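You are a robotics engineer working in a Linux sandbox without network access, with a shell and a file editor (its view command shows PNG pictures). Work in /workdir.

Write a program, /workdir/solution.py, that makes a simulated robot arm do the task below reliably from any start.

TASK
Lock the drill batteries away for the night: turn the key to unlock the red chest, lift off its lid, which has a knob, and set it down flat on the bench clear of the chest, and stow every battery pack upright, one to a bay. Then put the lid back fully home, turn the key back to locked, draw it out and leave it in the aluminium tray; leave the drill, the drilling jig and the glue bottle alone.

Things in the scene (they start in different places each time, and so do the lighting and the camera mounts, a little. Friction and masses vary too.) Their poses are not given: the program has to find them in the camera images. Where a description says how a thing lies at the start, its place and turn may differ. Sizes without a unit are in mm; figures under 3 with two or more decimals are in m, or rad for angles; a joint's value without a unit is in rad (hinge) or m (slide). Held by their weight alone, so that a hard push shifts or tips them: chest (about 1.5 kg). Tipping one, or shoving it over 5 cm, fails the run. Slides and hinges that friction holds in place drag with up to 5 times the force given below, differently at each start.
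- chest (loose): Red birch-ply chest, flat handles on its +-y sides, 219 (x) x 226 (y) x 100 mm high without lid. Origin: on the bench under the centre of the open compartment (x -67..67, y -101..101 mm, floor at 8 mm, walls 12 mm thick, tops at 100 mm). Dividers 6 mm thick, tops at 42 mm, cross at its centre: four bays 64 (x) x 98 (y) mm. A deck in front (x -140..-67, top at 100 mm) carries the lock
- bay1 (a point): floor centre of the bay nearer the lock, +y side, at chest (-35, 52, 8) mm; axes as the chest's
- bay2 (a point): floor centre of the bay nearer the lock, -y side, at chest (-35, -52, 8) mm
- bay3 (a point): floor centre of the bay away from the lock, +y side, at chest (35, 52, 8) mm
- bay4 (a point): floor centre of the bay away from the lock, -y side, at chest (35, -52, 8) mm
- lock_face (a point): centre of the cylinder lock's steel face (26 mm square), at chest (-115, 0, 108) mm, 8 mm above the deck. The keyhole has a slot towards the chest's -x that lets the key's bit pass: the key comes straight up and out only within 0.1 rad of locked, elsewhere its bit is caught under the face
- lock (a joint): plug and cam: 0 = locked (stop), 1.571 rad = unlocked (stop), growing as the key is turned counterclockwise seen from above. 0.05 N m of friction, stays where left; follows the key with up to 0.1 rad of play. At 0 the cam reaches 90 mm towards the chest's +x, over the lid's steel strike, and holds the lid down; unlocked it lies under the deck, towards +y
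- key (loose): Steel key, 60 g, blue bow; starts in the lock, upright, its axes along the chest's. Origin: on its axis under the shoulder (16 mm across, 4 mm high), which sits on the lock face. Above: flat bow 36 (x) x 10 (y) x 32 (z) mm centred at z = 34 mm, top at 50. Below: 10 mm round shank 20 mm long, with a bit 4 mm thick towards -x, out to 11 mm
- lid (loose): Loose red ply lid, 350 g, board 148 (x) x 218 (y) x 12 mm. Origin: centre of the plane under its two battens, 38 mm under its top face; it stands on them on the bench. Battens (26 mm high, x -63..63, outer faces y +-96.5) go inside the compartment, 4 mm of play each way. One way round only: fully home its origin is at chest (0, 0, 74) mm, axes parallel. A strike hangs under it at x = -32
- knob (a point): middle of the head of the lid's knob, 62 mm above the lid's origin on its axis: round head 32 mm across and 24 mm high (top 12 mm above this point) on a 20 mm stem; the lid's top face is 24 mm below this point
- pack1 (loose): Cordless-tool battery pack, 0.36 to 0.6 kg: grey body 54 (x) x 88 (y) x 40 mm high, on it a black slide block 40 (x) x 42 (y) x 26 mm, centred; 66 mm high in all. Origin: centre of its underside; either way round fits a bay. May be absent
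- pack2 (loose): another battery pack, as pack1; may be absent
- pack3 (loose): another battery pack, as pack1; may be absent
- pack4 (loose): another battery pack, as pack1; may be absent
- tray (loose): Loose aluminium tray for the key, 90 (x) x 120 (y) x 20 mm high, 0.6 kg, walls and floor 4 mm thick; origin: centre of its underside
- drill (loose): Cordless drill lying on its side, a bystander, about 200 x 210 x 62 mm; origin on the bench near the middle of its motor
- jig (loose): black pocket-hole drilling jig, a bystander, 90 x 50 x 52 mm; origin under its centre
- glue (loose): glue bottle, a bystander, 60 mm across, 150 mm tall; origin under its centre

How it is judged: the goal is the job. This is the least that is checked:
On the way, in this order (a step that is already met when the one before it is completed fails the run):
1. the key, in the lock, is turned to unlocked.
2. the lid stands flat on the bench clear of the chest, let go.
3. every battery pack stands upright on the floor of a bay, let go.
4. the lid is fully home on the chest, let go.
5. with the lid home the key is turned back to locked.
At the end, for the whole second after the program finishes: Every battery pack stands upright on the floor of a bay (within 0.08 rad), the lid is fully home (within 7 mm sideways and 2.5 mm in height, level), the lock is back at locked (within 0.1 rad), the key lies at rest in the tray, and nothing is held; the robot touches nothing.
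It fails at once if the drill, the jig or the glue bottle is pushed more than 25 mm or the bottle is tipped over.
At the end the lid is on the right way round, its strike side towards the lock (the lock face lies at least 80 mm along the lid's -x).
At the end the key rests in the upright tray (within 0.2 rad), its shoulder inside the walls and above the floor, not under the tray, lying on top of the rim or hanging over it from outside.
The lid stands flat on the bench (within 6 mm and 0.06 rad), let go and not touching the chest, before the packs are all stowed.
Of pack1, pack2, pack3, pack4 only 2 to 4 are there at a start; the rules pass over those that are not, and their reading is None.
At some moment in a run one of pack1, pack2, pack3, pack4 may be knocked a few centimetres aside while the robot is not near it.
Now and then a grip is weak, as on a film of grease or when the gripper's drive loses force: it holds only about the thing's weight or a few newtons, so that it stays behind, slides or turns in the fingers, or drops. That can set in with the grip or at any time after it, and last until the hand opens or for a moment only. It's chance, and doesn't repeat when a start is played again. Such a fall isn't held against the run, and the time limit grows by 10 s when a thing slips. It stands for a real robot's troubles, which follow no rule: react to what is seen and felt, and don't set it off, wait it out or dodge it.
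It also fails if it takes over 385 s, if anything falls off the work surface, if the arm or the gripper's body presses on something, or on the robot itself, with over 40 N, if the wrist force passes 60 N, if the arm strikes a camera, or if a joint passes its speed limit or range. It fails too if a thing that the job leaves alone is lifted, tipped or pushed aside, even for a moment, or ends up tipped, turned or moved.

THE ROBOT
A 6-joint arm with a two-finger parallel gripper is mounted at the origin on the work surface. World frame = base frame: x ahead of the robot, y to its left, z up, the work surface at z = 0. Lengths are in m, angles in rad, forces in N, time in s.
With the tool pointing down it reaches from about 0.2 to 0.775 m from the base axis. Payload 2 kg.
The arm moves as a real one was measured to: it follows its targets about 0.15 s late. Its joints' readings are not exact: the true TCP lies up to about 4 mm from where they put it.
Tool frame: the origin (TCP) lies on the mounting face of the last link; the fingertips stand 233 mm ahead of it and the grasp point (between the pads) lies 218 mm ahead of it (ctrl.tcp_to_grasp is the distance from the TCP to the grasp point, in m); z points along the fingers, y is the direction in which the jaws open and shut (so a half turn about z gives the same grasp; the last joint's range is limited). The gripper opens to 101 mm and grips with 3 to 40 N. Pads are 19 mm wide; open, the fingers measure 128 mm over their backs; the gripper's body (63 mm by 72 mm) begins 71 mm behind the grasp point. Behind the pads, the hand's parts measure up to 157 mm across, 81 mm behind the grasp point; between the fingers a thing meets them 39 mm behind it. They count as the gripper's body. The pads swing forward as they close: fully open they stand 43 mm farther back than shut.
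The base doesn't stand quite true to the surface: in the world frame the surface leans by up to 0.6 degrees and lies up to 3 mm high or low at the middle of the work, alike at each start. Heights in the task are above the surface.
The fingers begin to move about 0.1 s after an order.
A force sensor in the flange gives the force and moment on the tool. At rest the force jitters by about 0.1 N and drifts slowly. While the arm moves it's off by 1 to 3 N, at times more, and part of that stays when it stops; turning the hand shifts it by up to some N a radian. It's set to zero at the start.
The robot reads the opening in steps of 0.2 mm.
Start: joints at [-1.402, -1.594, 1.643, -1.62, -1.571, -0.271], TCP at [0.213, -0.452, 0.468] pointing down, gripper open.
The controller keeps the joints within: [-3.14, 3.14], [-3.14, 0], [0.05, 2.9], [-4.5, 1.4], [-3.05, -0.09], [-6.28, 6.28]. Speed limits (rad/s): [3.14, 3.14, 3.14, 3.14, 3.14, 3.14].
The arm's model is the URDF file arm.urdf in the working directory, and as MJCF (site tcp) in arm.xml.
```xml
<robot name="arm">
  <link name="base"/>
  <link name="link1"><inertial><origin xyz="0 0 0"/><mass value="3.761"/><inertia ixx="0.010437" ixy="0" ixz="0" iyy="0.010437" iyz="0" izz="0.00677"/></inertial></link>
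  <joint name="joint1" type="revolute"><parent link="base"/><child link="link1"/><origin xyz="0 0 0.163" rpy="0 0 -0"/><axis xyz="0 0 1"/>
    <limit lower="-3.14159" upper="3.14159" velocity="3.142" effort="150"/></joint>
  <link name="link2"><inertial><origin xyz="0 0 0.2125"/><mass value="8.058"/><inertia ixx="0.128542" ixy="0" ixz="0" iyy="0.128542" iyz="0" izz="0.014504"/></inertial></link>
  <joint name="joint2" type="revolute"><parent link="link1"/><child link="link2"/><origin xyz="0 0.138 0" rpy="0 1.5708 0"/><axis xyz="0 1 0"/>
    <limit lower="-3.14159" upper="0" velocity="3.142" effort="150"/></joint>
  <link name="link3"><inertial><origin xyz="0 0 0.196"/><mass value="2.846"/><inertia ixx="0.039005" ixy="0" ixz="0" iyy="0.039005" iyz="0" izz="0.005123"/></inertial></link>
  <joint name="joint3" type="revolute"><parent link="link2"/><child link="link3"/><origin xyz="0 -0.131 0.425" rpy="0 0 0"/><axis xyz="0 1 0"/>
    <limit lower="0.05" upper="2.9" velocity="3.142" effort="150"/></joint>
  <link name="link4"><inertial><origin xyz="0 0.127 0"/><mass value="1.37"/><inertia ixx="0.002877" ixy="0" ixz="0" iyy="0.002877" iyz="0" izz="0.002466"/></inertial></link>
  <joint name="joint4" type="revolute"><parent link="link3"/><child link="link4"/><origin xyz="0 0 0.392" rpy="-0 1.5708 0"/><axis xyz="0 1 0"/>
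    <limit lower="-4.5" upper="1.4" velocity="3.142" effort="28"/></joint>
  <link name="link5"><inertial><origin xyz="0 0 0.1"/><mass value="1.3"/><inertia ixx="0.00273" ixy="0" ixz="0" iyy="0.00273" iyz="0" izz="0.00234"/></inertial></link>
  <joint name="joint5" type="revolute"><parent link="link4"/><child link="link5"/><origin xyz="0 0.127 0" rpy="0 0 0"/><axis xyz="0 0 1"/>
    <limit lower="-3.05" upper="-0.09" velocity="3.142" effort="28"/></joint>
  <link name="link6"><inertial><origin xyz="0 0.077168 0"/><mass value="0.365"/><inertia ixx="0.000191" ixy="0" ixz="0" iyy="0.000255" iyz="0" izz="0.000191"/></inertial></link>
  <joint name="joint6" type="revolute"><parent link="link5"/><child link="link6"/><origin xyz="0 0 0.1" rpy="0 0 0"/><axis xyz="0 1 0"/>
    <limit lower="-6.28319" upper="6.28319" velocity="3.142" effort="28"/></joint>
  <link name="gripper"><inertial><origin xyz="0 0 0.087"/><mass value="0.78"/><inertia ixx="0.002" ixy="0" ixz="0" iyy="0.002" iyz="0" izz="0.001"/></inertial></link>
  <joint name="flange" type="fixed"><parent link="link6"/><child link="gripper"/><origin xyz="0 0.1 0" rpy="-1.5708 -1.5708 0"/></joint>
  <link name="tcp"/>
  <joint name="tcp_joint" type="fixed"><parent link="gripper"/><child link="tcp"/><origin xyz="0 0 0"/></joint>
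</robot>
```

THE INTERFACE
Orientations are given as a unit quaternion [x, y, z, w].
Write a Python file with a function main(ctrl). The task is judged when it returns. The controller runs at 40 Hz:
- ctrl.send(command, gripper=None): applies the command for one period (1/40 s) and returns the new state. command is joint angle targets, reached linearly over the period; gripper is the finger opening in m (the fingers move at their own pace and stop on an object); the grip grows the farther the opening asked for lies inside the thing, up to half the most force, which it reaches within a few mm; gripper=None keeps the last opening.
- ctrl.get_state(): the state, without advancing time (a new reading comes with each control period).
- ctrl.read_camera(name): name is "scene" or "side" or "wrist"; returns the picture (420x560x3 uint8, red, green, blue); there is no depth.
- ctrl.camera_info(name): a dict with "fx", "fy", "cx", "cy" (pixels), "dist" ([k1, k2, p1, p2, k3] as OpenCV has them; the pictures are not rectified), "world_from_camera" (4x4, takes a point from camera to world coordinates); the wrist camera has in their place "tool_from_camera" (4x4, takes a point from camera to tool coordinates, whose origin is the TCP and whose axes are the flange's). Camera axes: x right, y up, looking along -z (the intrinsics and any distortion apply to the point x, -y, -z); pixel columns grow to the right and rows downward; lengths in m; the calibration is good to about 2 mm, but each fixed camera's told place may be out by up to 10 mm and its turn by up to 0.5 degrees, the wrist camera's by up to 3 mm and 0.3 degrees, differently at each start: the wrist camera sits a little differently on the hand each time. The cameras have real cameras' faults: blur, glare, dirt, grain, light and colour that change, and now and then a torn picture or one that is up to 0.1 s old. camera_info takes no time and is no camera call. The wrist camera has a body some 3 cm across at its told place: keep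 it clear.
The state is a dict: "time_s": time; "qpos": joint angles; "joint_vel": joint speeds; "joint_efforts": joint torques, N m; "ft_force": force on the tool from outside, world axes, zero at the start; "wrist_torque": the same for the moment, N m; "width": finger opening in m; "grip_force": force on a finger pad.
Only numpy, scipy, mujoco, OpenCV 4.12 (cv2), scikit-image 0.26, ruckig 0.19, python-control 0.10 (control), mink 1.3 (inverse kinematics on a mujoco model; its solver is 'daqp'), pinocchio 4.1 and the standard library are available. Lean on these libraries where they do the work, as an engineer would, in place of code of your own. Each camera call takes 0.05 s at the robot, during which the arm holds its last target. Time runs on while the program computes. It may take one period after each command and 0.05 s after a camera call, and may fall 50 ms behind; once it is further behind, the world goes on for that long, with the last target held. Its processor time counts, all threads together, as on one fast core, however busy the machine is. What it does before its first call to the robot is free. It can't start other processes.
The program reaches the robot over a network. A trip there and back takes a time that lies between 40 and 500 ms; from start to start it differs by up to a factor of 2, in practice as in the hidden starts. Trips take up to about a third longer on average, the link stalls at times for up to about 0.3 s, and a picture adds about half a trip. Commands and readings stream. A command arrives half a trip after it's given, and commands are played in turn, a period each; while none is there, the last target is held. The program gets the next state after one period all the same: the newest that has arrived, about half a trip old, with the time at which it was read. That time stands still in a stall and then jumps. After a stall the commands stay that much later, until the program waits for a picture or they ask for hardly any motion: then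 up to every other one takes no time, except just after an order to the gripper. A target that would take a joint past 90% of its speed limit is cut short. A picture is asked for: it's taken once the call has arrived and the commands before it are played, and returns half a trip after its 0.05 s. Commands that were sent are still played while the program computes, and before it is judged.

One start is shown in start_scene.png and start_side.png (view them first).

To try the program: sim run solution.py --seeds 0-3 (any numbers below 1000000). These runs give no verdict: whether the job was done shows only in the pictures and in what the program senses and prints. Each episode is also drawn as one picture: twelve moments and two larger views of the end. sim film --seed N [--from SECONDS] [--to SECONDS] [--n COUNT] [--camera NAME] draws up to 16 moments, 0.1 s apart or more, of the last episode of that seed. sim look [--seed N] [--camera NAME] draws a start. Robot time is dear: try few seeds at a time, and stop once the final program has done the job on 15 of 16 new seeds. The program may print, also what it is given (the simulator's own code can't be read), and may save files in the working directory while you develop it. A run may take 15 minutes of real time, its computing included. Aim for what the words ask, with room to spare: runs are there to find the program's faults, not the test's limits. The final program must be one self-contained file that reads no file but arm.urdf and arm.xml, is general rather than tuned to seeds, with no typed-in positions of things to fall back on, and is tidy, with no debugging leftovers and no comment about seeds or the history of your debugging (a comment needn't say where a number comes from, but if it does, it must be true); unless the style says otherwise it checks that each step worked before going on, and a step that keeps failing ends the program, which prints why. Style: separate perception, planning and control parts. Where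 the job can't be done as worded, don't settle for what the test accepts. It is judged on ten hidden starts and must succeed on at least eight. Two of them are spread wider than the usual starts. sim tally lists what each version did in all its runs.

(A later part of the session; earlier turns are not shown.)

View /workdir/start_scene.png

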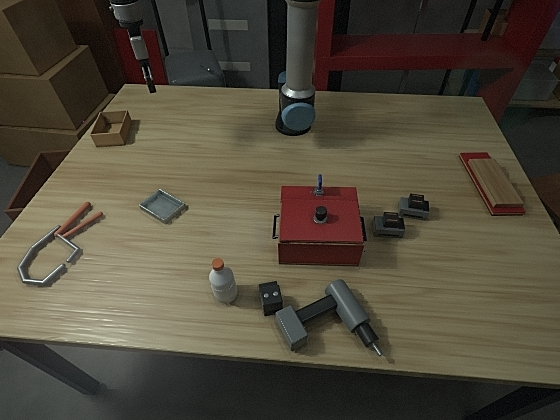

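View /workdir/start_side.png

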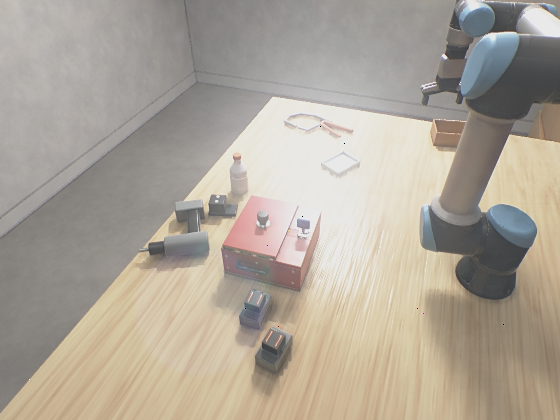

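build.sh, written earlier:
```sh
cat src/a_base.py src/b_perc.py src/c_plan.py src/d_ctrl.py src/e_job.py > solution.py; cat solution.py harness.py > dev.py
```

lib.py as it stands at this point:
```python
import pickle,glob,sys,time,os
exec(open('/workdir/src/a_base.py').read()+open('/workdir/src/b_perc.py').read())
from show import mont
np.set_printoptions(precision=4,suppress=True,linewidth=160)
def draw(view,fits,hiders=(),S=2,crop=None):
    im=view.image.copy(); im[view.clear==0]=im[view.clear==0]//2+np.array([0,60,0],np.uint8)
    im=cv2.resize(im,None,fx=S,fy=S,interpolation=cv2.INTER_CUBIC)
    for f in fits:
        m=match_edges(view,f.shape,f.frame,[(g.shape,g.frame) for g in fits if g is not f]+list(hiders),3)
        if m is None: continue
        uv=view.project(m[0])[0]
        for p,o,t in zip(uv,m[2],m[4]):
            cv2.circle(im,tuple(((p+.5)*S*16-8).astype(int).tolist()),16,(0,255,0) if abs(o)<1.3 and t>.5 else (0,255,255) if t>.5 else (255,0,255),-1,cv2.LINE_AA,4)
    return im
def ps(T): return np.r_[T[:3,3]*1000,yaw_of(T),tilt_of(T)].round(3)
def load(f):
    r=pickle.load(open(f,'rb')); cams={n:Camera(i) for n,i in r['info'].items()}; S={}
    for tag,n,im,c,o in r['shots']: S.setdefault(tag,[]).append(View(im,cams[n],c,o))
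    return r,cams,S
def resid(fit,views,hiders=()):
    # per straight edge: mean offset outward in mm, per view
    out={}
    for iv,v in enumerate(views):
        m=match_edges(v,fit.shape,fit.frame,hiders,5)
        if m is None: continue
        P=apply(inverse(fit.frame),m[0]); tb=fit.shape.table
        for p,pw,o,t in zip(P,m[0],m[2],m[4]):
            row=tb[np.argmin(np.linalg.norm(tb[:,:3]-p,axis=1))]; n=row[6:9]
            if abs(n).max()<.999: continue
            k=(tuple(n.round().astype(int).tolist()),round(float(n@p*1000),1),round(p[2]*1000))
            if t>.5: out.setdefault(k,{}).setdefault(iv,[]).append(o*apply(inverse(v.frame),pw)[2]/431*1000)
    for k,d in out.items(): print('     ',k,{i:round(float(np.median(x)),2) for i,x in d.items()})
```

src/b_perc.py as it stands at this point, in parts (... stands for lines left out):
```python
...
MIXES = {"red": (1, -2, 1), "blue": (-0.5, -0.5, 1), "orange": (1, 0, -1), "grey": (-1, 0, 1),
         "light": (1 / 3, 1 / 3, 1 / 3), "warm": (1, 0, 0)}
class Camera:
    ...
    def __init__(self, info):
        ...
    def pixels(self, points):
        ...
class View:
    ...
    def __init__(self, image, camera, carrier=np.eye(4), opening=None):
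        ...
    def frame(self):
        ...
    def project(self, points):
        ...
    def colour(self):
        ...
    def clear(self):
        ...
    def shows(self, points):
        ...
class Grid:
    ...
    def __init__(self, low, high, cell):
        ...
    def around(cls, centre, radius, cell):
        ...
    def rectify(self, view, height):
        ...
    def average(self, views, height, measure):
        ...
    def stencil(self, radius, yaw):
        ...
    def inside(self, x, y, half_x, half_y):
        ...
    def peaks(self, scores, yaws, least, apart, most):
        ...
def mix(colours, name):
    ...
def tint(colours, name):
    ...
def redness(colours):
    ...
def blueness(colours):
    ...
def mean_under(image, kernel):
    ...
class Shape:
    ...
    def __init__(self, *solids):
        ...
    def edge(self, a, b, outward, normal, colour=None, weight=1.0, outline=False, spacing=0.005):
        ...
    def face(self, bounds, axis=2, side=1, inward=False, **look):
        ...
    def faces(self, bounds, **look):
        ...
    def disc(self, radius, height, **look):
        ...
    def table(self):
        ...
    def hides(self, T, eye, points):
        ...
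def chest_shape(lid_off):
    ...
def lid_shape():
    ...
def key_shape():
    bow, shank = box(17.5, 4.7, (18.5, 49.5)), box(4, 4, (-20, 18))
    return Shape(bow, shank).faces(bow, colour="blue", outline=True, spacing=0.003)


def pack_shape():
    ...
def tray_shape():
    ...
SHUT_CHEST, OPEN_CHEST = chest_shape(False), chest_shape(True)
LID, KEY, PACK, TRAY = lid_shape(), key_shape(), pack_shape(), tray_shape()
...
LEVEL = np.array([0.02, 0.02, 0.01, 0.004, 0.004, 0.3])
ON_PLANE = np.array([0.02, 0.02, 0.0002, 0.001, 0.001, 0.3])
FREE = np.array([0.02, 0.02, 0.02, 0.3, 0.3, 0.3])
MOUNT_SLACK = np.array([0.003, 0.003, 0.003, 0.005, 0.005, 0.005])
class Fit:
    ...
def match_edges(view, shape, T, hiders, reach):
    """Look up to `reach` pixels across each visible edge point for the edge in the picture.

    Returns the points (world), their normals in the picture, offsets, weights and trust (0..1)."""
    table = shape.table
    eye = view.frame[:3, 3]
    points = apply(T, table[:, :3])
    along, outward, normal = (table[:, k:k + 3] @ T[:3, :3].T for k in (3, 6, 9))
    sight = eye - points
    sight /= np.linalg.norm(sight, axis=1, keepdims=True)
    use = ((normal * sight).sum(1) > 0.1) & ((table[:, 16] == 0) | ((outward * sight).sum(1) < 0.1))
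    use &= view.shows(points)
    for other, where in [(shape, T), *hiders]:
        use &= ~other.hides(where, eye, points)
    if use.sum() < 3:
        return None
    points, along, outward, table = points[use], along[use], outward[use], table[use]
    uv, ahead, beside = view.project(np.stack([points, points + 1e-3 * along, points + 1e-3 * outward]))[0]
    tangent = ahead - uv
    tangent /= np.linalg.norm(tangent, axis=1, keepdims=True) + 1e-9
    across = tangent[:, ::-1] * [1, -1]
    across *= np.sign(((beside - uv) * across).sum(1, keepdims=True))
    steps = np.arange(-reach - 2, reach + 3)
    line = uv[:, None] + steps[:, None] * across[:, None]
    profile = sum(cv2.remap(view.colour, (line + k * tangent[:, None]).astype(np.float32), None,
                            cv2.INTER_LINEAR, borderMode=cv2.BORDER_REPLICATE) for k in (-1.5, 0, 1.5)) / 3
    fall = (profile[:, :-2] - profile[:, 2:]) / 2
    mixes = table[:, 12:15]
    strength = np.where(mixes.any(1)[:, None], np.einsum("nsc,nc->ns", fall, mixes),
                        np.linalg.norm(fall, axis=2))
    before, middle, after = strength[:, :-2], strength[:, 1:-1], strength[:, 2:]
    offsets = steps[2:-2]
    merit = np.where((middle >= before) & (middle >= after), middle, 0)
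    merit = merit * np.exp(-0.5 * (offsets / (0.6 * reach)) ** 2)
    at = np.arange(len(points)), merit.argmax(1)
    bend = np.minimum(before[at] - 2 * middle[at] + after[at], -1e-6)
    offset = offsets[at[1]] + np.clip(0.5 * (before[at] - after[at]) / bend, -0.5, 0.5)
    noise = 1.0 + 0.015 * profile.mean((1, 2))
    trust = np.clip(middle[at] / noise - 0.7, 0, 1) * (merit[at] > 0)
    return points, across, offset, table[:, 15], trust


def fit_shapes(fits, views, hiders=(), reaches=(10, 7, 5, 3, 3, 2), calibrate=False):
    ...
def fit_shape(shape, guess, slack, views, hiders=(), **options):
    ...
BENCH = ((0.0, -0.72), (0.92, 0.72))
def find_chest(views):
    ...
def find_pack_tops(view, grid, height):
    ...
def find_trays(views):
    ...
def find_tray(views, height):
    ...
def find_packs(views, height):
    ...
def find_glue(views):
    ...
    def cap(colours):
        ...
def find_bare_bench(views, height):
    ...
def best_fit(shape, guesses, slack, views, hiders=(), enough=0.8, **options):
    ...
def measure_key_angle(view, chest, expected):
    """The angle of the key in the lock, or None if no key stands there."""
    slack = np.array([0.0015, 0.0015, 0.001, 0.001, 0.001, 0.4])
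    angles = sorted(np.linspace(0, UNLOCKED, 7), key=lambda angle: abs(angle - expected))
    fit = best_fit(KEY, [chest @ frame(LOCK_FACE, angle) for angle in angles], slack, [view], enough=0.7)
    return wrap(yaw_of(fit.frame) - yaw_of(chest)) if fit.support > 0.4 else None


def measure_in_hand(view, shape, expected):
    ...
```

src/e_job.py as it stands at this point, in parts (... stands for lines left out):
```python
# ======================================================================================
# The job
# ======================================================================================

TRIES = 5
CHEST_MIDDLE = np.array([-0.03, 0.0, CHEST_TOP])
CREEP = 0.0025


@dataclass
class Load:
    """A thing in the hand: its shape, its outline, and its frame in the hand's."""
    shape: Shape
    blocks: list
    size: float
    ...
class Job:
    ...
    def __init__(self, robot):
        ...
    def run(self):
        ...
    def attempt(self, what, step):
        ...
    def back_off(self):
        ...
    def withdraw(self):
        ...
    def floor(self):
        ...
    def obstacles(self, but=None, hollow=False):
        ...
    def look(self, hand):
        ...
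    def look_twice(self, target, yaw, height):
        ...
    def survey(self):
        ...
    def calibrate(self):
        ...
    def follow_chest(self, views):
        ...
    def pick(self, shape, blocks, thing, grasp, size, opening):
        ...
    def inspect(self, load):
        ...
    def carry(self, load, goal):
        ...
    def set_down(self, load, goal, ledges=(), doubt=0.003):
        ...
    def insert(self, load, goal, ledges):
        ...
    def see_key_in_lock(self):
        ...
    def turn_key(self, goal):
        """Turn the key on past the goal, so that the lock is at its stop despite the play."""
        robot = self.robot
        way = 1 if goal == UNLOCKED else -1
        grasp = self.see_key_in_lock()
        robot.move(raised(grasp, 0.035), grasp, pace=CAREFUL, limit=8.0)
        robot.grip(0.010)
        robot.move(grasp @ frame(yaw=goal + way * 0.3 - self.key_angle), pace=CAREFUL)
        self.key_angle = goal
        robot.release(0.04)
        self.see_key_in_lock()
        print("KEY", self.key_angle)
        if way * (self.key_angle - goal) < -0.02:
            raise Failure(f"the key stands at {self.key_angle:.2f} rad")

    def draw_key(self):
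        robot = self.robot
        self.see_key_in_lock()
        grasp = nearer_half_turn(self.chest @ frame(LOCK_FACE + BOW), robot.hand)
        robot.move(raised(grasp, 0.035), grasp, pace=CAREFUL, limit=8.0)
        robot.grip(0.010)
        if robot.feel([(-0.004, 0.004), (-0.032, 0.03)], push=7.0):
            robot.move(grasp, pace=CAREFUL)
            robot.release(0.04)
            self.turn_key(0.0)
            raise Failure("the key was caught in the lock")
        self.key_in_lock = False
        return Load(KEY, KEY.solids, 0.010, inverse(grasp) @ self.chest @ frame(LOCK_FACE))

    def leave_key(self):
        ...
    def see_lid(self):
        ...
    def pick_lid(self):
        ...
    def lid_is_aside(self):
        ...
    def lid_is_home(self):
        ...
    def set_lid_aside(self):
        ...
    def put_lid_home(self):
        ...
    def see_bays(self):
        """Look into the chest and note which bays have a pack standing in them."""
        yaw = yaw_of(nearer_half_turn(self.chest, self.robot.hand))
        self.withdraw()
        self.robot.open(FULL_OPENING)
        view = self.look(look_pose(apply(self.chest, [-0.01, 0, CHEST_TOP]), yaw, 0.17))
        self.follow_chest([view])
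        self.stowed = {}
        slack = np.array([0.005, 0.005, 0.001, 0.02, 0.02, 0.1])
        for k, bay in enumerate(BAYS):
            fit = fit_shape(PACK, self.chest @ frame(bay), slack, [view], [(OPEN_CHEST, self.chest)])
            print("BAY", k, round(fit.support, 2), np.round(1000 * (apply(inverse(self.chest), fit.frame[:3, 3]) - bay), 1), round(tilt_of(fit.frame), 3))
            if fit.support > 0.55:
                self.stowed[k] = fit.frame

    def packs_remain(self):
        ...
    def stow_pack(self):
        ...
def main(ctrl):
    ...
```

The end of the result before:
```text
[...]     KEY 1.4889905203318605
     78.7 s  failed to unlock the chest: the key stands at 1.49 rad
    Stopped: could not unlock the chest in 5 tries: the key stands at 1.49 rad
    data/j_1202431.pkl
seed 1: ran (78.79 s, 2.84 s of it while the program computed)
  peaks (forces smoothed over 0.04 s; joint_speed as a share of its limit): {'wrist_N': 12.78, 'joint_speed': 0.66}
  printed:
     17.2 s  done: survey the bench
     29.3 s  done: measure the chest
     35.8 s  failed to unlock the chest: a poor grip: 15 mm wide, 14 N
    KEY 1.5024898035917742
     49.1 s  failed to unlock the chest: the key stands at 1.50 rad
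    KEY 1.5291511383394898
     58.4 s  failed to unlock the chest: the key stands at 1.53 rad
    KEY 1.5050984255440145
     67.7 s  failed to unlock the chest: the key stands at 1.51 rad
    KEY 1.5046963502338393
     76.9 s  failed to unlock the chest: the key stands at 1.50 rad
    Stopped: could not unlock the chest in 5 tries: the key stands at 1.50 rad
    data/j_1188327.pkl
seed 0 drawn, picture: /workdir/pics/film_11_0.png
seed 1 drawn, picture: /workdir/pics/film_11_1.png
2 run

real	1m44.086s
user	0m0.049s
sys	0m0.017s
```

```bash
cd /workdir; cat >> lib.py <<'E'
def loadj(f):
    r=pickle.load(open(f,'rb')); cams={n:Camera(i) for n,i in r['info'].items()}; cams['wrist'].mount=r['mount']
    return r,[View(im,cams[n],c,o) for t,n,im,c,o in r['shots']],[s[0] for s in r['shots']]
E
python - <<'E'
from lib import *
I=[]
for f in ['data/j_1202431.pkl','data/j_1188327.pkl']:
    r,V,T=loadj(f); tr=r['tr']; print(T)
    g=tr[tr[:,8]>1]; g=g[g[:,0]<g[0,0]+22]
    for row in g[::10]: print(row[:9].round(3),row[14].round(3))
    for i in range(13,17):
        C=r['know'][i+1]['chest']; print(ps(C)); a=measure_key_angle(V[i],C,0); print(a)
        x=fit_shape(KEY,C@frame(LOCK_FACE,a or 0),np.array([0.0015, 0.0015, 0.001, 0.001, 0.001, 0.4]),[V[i]]); print(ps(inverse(C)@x.frame),x.support)
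        I.append(draw(V[i],[x],S=4)[200:1000,950:1500])
mont(I,4)
E
```

View /workdir/m.png

```text
[0.3, 0.7, 4.4, 6.5, 8.6, 10.6, 12.6, 14.6, 16.6, 21.7, 24.4, 26.9, 29.4, 32.1, 42.5, 44.3, 51.6, 53.3, 60.5, 62.2, 69.4, 71.2, 78.7]
[34.558  1.879 -8.091  1.361 -0.212 -0.048  0.066  0.009 19.199] -2.95
[34.792  1.891 -8.002  1.762 -0.215 -0.038  0.048  0.009 19.199] -2.95
[35.042  1.984 -8.072  1.935 -0.212 -0.047  0.061  0.009 19.199] -2.95
[35.325  1.936 -8.394  1.838 -0.225 -0.044  0.061  0.009 19.199] -2.952
[35.567  2.29  -8.781  1.623 -0.286 -0.104  0.05   0.009 19.201] -2.966
[35.817  2.113 -8.127  1.229 -0.292 -0.103  0.056  0.009 19.208] -3.011
[36.067  3.265 -5.842  1.897  0.276 -0.129  0.012  0.009 19.211] -3.097
[36.283  2.691 -4.163  1.317  1.108 -0.112 -0.164  0.009 19.18 ] -3.206
[36.567  2.319 -1.9    2.86   1.394  0.28  -0.176  0.009 19.29 ] -3.395
[36.817  1.831 -1.201  3.567  1.681  0.667 -0.186  0.009 19.404] -3.594
[37.067  0.173  0.222  5.094  1.842  1.299 -0.18   0.009 19.607] -3.813
[37.317 -1.843  1.439  6.361  1.868  1.969 -0.214  0.009 19.844] -4.036
[37.575 -4.024  2.14   7.883  1.792  2.636 -0.225  0.009 20.114] -4.257
[37.775 -6.065  2.59   9.394  1.671  3.105 -0.214  0.009 20.33 ] -4.411
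[38.042 -7.769  3.36  10.439  1.532  3.538 -0.212  0.009 20.449] -4.584
[38.308 -5.572  1.819  7.869  0.87   2.814 -0.205  0.009 20.089] -4.71
[38.55  -7.298  2.032  9.391  0.872  3.179 -0.201  0.009 20.139] -4.782
[38.808 -7.845  1.823  9.605  0.767  3.402 -0.288  0.009 21.038] -4.819
[39.067 -7.742  1.955  9.89   0.775  3.428 -0.314  0.009 21.356] -4.827
[39.283 -8.134  1.95   9.868  0.776  3.414 -0.303  0.009 21.381] -4.828
[39.55  -7.857  1.907  9.59   0.772  3.428 -0.317  0.009 21.382] -4.828
[39.783 -7.984  1.947  9.604  0.774  3.423 -0.307  0.009 21.383] -4.828
[40.067 -7.972  1.962  9.554  0.772  3.425 -0.307  0.009 21.383] -4.828
[40.292 -8.056  2.292  9.632  0.79   3.424 -0.316  0.009 21.382] -4.828
[40.517 -7.794  1.975  9.739  0.776  3.415 -0.306  0.009 21.383] -4.828
[46.908  2.747 -1.657  1.506 -0.067 -0.086  0.007  0.009 19.63 ] -4.456
[47.1    2.911 -1.709  1.617 -0.079 -0.093  0.004  0.009 19.63 ] -4.456
[47.375  2.803 -1.645  1.696 -0.115 -0.1    0.003  0.009 19.63 ] -4.462
[47.642  2.265 -1.902  1.651 -0.118  0.126 -0.014  0.009 19.682] -4.558
[47.9   -5.642 -0.25   7.883 -0.013  3.071 -0.119  0.009 20.177] -4.735
[48.15  -8.23  -0.567  8.756  0.094  3.432 -0.292  0.009 21.548] -4.821
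[48.408 -8.128 -0.05   8.771  0.129  3.434 -0.308  0.009 21.863] -4.829
[48.625 -8.19  -0.354  8.864  0.121  3.447 -0.323  0.009 21.865] -4.829
[48.908 -8.06  -0.411  8.869  0.121  3.438 -0.321  0.009 21.866] -4.829
[49.133 -8.115 -0.377  9.167  0.128  3.443 -0.318  0.009 21.866] -4.829
[49.4   -8.224 -0.374  8.887  0.133  3.44  -0.315  0.009 21.865] -4.829
[49.642 -8.309 -0.309  8.671  0.123  3.445 -0.302  0.009 21.866] -4.829
[55.917  2.792 -1.717  1.456 -0.083 -0.095 -0.009  0.009 19.545] -4.456
[56.15   2.845 -1.832  1.741 -0.07  -0.099 -0.002  0.009 19.545] -4.456
[56.367  3.088 -2.255  1.923 -0.087 -0.092 -0.003  0.009 19.544] -4.459
[609.373  75.753   1.019  -0.246   0.   ]
-0.007272190346069962
[-116.256    0.022  107.781   -0.01     0.   ] 0.5737794822679857
[609.446  75.294   1.019  -0.245   0.   ]
1.4835347355858213
[-115.878    0.251  108.031    1.485    0.   ] 0.5057953245778515
[609.474  75.192   1.019  -0.245   0.   ]
1.4973276544602143
[-115.897    0.643  108.06     1.501    0.   ] 0.504939857854034
[609.431  75.366   1.019  -0.244   0.   ]
1.493723831426216
[-116.04     0.142  108.02     1.495    0.   ] 0.5244973838642621
[0.3, 0.8, 4.6, 6.8, 8.9, 11.0, 13.1, 15.1, 17.2, 21.7, 24.3, 26.8, 29.3, 32.1, 38.4, 49.1, 50.8, 58.4, 60.0, 67.7, 69.4, 76.9]
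[34.9   -0.881  6.532  4.18   0.933  0.628 -0.009  0.017  4.684] -0.847
[35.15  -1.381  7.115  5.473  1.054  0.836 -0.088  0.015 13.528] -0.847
[35.417 -1.872  7.199  5.6    1.054  0.839 -0.102  0.015 13.534] -0.847
[41.458  1.468  3.716  2.413  0.25  -0.013  0.055  0.009 19.261] -0.405
[41.717  1.36   3.798  2.14   0.238 -0.     0.051  0.009 19.26 ] -0.404
[41.958  1.424  3.817  2.154  0.238 -0.005  0.05   0.009 19.259] -0.405
[42.217  1.194  4.235  2.249  0.352 -0.     0.049  0.009 19.272] -0.411
[42.425  1.098  5.288  2.562  0.662  0.039  0.029  0.009 19.263] -0.434
[42.7    1.397  6.999  3.007  1.286  0.084  0.008  0.009 19.234] -0.486
[42.967  0.989  7.46   3.12   1.632  0.164 -0.146  0.009 19.762] -0.589
[43.2   -0.313  9.21   4.053  1.737  0.414 -0.165  0.009 19.873] -0.726
[43.45  -2.172 10.078  4.565  1.815  0.826 -0.159  0.009 20.042] -0.909
[43.675 -3.449  9.626  6.885  1.906  1.259 -0.147  0.009 20.189] -1.097
[43.983 -5.4   11.258  7.622  1.928  1.833 -0.137  0.009 20.352] -1.372
[44.2   -6.661 10.802  8.465  1.865  2.182 -0.146  0.009 20.435] -1.561
[44.467 -8.419 10.952  9.276  1.686  2.565 -0.142  0.009 20.5  ] -1.773
[ 44.717 -10.316  10.022   8.295   1.457   2.729  -0.14    0.009  20.46 ] -1.938
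[ 44.975 -10.408   8.905   8.49    1.326   2.862  -0.137   0.009  20.429] -2.063
[ 45.192 -10.986   9.542   9.333   1.245   2.918  -0.143   0.009  20.406] -2.13
[ 45.45  -11.048   8.874   9.453   1.163   3.032  -0.22    0.009  21.093] -2.169
[45.708 -9.294  7.81   7.839  0.786  2.445 -0.231  0.009 21.088] -2.179
[45.975 -9.638  7.858  8.028  0.78   2.454 -0.242  0.009 21.108] -2.179
[46.183 -9.628  7.564  7.82   0.771  2.449 -0.224  0.009 21.109] -2.179
[46.475 -9.563  7.481  7.686  0.782  2.445 -0.222  0.009 21.109] -2.179
[46.692 -9.498  7.916  7.734  0.786  2.464 -0.231  0.009 21.109] -2.179
[46.925 -9.779  7.747  7.814  0.776  2.453 -0.231  0.009 21.109] -2.179
[53.383 -1.887  6.017  1.907  0.086 -0.002  0.074  0.009 19.576] -1.805
[53.625 -1.901  6.194  1.927  0.082 -0.001  0.069  0.009 19.576] -1.805
[53.892 -1.958  6.049  2.211  0.067 -0.011  0.079  0.009 19.576] -1.805
[54.125 -1.868  5.132  1.644 -0.007  0.005  0.08   0.009 19.577] -1.821
[54.4   -3.719  4.947  3.938 -0.015  0.684  0.046  0.009 19.77 ] -1.952
[ 54.642 -10.428   5.075   6.709  -0.113   2.745  -0.098   0.009  20.064] -2.113
[ 54.808 -11.068   4.934   7.379  -0.246   2.96   -0.22    0.009  21.011] -2.168
[ 55.117 -11.194   5.083   7.248  -0.283   2.992  -0.222   0.009  21.294] -2.181
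[ 55.375 -11.047   5.381   7.264  -0.295   2.991  -0.236   0.009  21.301] -2.182
[ 55.65  -10.981   5.087   7.317  -0.287   3.008  -0.229   0.009  21.302] -2.182
[ 55.9   -10.994   5.34    7.098  -0.29    2.987  -0.219   0.009  21.302] -2.182
[ 56.1   -11.239   5.079   7.119  -0.295   2.994  -0.227   0.009  21.302] -2.182
[ 594.416 -106.982    1.046   -0.152    0.   ]
0.5375810955634659
[-115.153    2.459  108.011    0.541    0.   ] 0.32
[ 594.583 -106.999    1.109   -0.153    0.   ]
0.0959631525859197
[-113.699    0.501  107.77     0.094    0.   ] 0.6371822210197005
[ 594.776 -107.452    1.109   -0.152    0.   ]
1.5024898035917742
[-116.168   -0.27   107.97     1.503    0.   ] 0.6273909470312067
[ 594.84  -107.309    1.109   -0.151    0.   ]
1.493944022907228
[-116.041   -0.347  107.982    1.494    0.   ] 0.6062170753890743
```

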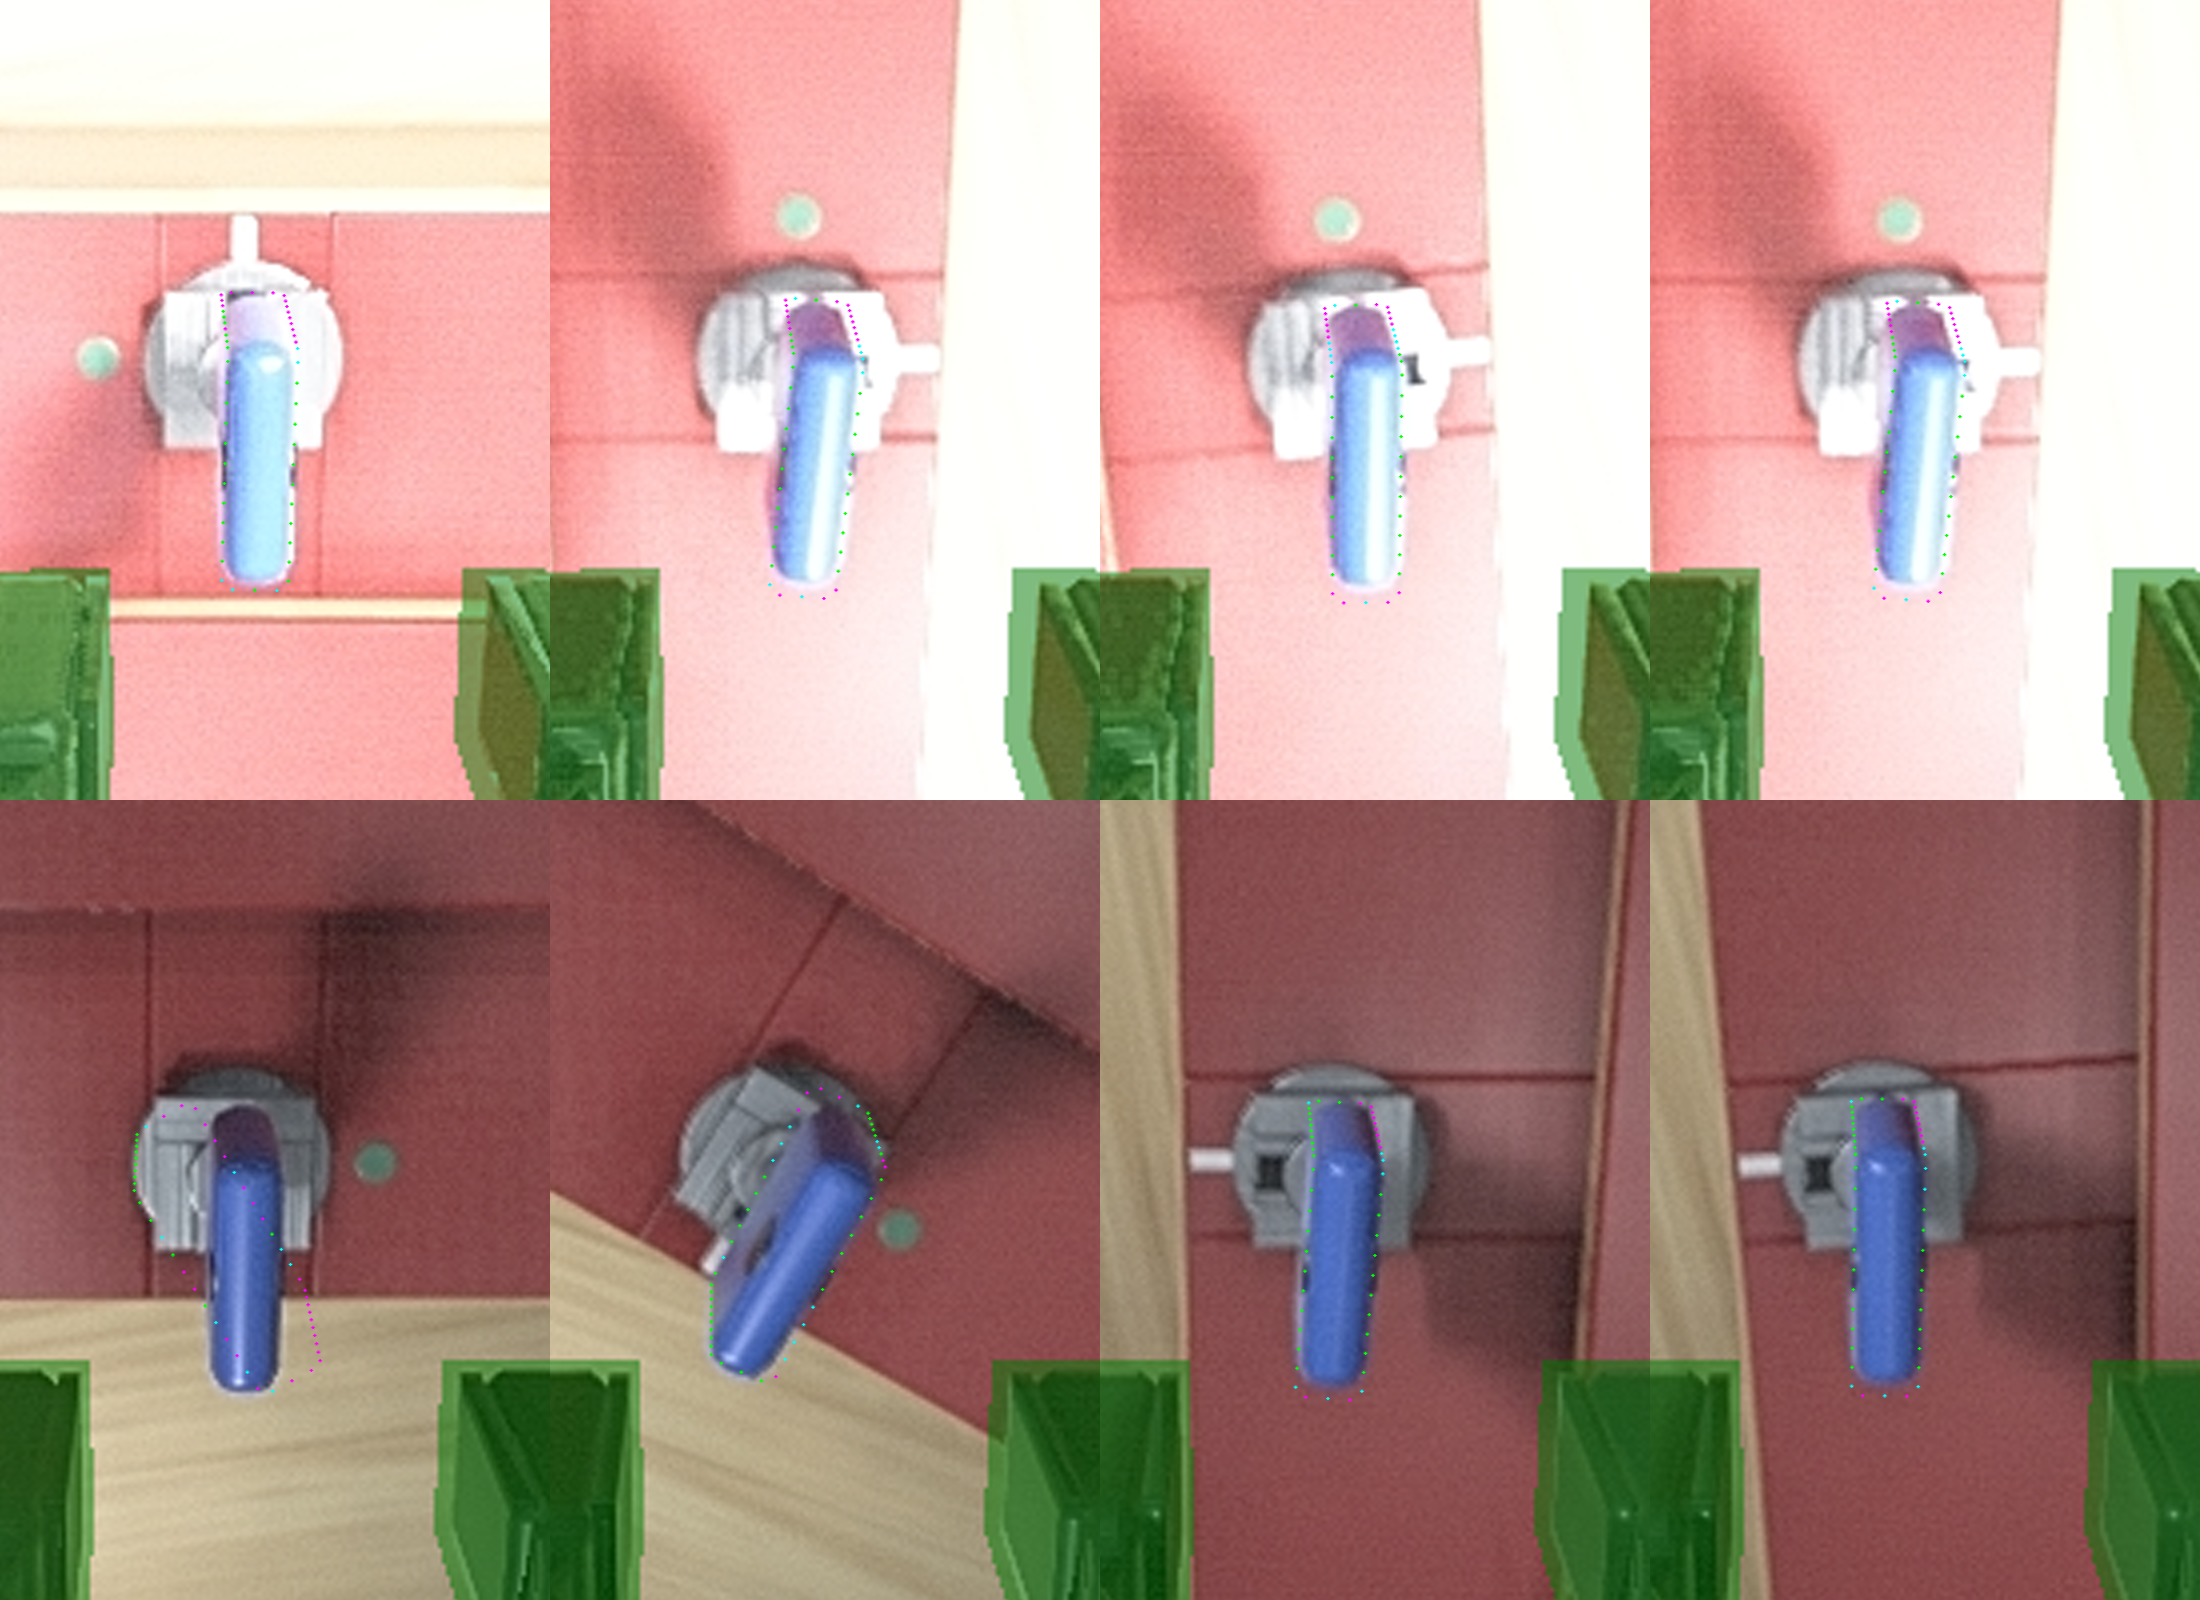

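```bash
cd /workdir; python - <<'E'
s=open('src/b_perc.py').read()
s=s.replace('''    use = ((normal * sight).sum(1) > 0.1) & ((table[:, 16] == 0) | ((outward * sight).sum(1) < 0.1))
''','''    facing, beyond = (normal * sight).sum(1), (outward * sight).sum(1)
    use = np.where(table[:, 16] > 0, (facing > 0.04) & (beyond <= 0.04), facing > 0.1)
''')
s=s.replace("box(17.5, 4.7, (18.5, 49.5)), box(4","box(16.8, 4.4, (19, 49.2)), box(4")
s=s.replace("np.linspace(0, UNLOCKED, 7)","np.linspace(0, UNLOCKED, 11)").replace("slack, [view], enough=0.7)\n    return wrap","slack, [view],\n                   enough=0.7, reaches=(6, 4, 3, 2))\n    return wrap")
open('src/b_perc.py','w').write(s)
s=open('src/e_job.py').read()
a=s.index("        robot.move(grasp @ frame(yaw=goal + way * 0.3"); b=s.index("    def draw_key")
s=s[:a]+'''        robot.move(grasp @ frame(yaw=goal + way * KEY_OVERTURN - self.key_angle), pace=CAREFUL, limit=28.0)
        self.key_angle = goal
        loaded, width = robot.torque()[2], robot.width
        robot.release(0.04)
        torque = way * (robot.torque(3)[2] - loaded)
        self.see_key_in_lock()
        print("KEY", self.key_angle, torque, width)
        if torque < 0.24 or width > 0.013 or abs(self.key_angle - goal) > 0.2:
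            raise Failure(f"no stop was felt ({torque:.2f} N m); the key stands at {self.key_angle:.2f} rad")

'''+s[b:]
s=s.replace("CREEP = 0.0025\n","CREEP = 0.0025\nKEY_OVERTURN = 0.34  # takes up the lock's play and the give of the fingers\n")
open('src/e_job.py','w').write(s)
E
python - <<'E'
from lib import *
for f in ['data/j_1202431.pkl','data/j_1188327.pkl']:
    r,V,T=loadj(f)
    for i in range(13,21):
        C=r['know'][i+1]['chest']; a=measure_key_angle(V[i],C,0)
        x=fit_shape(KEY,C@frame(LOCK_FACE,a or 0),np.array([0.0015, 0.0015, 0.001, 0.001, 0.001, 0.4]),[V[i]]); print(a,ps(inverse(C)@x.frame),x.support)
E
sh build.sh; time sim run dev.py --seeds 0,1
```

```text
0.0013155735673491264 [-115.847   -0.073  107.847    0.       0.   ] 0.6330768683407978
1.540309110539532 [-116.084   -0.058  108.004    1.54     0.   ] 0.5327834778208411
1.5000248942868772 [-115.908    0.126  108.016    1.499    0.   ] 0.6823520036991405
1.5494051408122331 [-116.267   -0.27   107.97     1.55     0.   ] 0.5392144577015675
1.5040349911506095 [-116.094   -0.349  107.945    1.5      0.   ] 0.5759805419783598
1.538014733914708 [-116.189   -0.205  107.98     1.538    0.   ] 0.5204583513703279
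1.4849560831721655 [-116.046   -0.36   107.947    1.486    0.   ] 0.5719658777249745
1.5380902850888019 [-116.202   -0.136  107.993    1.539    0.   ] 0.5358363293545259
0.01818721336525142 [-115.073    0.366  107.996    0.015    0.   ] 0.5813616159385476
0.10658184232387491 [-115.294    0.395  107.906    0.111    0.   ] 0.6256640741083146
1.522823578456184 [-116.097    0.462  107.874    1.523    0.   ] 0.705407509888933
1.5095038317242189 [-116.006    0.409  107.894    1.51     0.   ] 0.7638017685533641
1.5439371136865736 [-115.979    0.123  107.928    1.545    0.   ] 0.7482065313737256
1.5375044227933437 [-115.936    0.182  107.918    1.538    0.   ] 0.741034866603195
1.5229337912994625 [-116.034    0.204  107.912    1.519    0.   ] 0.65377878704568
1.5103982315401376 [-115.989    0.241  107.91     1.511    0.   ] 0.7760869038790537
seed 0: ran (121.72 s, 4.6 s of it while the program computed)
  peaks (forces smoothed over 0.04 s; joint_speed as a share of its limit): {'wrist_N': 48.28, 'joint_speed': 0.67}
  printed:
     16.6 s  done: survey the bench
     30.8 s  done: measure the chest
    KEY 1.5431512769970936 0.4113764132080045 0.00946
     44.2 s  done: unlock the chest
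    LID 0.9172155051035193 [ 0.0005 -0.     -0.0001] 0.005923252174521409
    LID 0.9921875 [-0.0001 -0.0006 -0.0004] 0.010264957880757762
     67.1 s  done: set the lid aside
    BAY 0 0.34 [-4.2  3.7 -0.1] 0.006
    BAY 1 0.26 [-6.9 -5.6 -0.2] 0.003
    BAY 2 0.31 [ 1.6  3.5 -0.1] 0.003
    BAY 3 0.31 [ 2.9 -4.   0. ] 0.001
     69.6 s  done: look for packs to stow
    PACK 0.6880293673541731 [-0.0037 -0.0015 -0.0018]
     79.2 s  failed to stow a pack: it slid in the fingers
    PACK 0.7148632035221739 [-0.0751  0.0069 -0.0021]
    104.2 s  done: stow a pack
    BAY 0 0.64 [0.5 1.9 0. ] 0.003
    BAY 1 0.29 [-6.8 -5.6 -0.2] 0.003
    BAY 2 0.31 [ 1.6  3.6 -0.1] 0.002
    BAY 3 0.3 [ 3.  -3.9  0. ] 0.002
    107.3 s  done: look for packs to stow
    PACK 0.7199170124481328 [-0.0027 -0.0015 -0.0035]
    116.4 s  failed to stow a pack: the hand met something on its way
    Traceback (most recent call last):
      File "/workdir/dev.py", line 1428, in main
        try: _main(ctrl)
             ~~~~~^^^^^^
      File "/workdir/dev.py", line 1408, in main
        Job(Robot(ctrl)).run()
        ~~~~~~~~~~~~~~~~~~~~^^
      File "/workdir/dev.py", line 1060, in run
        self.attempt("stow a pack", self.stow_pack)
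        ~~~~~~~~~~~~^^^^^^^^^^^^^^^^^^^^^^^^^^^^^^^
      File "/workdir/dev.py", line 1068, in attempt
        result = step()
      File "/workdir/dev.py", line 1385, in stow_pack
        expected = min(self.packs, key=lambda pack: gap(pack[:, 3], self.chest[:, 3]))
    ValueError: min() iterable argument is empty
    data/j_1202431.pkl
seed 1: ran (227.35 s, 5.1 s of it while the program computed)
  peaks (forces smoothed over 0.04 s; joint_speed as a share of its limit): {'wrist_N': 27.25, 'joint_speed': 0.66}
  printed:
     17.2 s  done: survey the bench
     30.7 s  done: measure the chest
    KEY 1.5432311165369539 0.38356489259093707 0.00946
     44.0 s  done: unlock the chest
    LID 0.97685347973019 [ 0.0006 -0.0001 -0.0002] 0.00401637199947726
    LID 0.9890625 [-0.0003 -0.0006 -0.0004] 0.010881100343695795
     68.3 s  done: set the lid aside
    BAY 0 0.31 [-7.4  4.3 -0. ] 0.006
    BAY 1 0.32 [-7.2 -3.3 -0.1] 0.004
    BAY 2 0.34 [ 3.2  2.9 -0. ] 0.002
    BAY 3 0.36 [ 3.4 -3.7  0.1] 0.002
     70.8 s  done: look for packs to stow
    PACK 0.917573054239368 [-0.0319  0.039  -0.0024]
     91.4 s  done: stow a pack
    BAY 0 0.31 [-7.3  4.5 -0. ] 0.005
    BAY 1 0.32 [-7.3 -3.5 -0.1] 0.003
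    BAY 2 0.95 [-0.5  1.9  0. ] 0.006
    BAY 3 0.34 [ 3.3 -3.7  0.1] 0.001
     94.5 s  done: look for packs to stow
    PACK 0.9522821576763485 [-0.0023  0.0051 -0.0037]
    115.3 s  done: stow a pack
    BAY 0 0.98 [-0.3  1.8  0.1] 0.007
    BAY 1 0.34 [-6.9 -3.3 -0.1] 0.006
    BAY 2 0.95 [-0.7  2.  -0. ] 0.006
    BAY 3 0.38 [ 3.5 -3.7  0.1] 0.003
    118.5 s  done: look for packs to stow
    PACK 0.9442795896519156 [-0.0093  0.0086 -0.0024]
    140.0 s  done: stow a pack
    BAY 0 0.96 [-0.2  1.6  0.1] 0.006
    BAY 1 0.34 [-7.  -5.3 -0.2] 0.005
    BAY 2 0.95 [-0.5  2.   0. ] 0.006
    BAY 3 0.96 [-0.1 -1.1  0. ] 0.01
    143.2 s  done: look for packs to stow
    PACK 0.932272768275493 [-0.0022 -0.0005 -0.0044]
    163.6 s  done: stow a pack
    BAY 0 0.96 [-0.3  1.8  0.1] 0.006
    BAY 1 0.91 [-0.1 -1.3  0. ] 0.003
    BAY 2 0.92 [-0.6  2.1 -0. ] 0.006
    BAY 3 0.96 [-0.4 -1.2  0. ] 0.008
    166.8 s  done: look for packs to stow
    LID 0.9875 [-0.0001 -0.     -0.    ] 0.009037242959024224
    LID 0.981631811187694 [ 0.0001 -0.0005 -0.0005] 0.005254966249521798
    189.5 s  done: put the lid home
    KEY -0.06076764813485003 0.3795608311669074 0.00946
    202.9 s  done: lock the chest
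    TRAY 0.919166831518287 [-0.0021  0.0045 -0.0021]
    225.9 s  done: leave the key in the tray
    data/j_1188327.pkl
seed 0 drawn, picture: /workdir/pics/film_13_0.png
seed 1 drawn, picture: /workdir/pics/film_13_1.png
2 run

real	3m58.974s
user	0m0.032s
sys	0m0.009s
```

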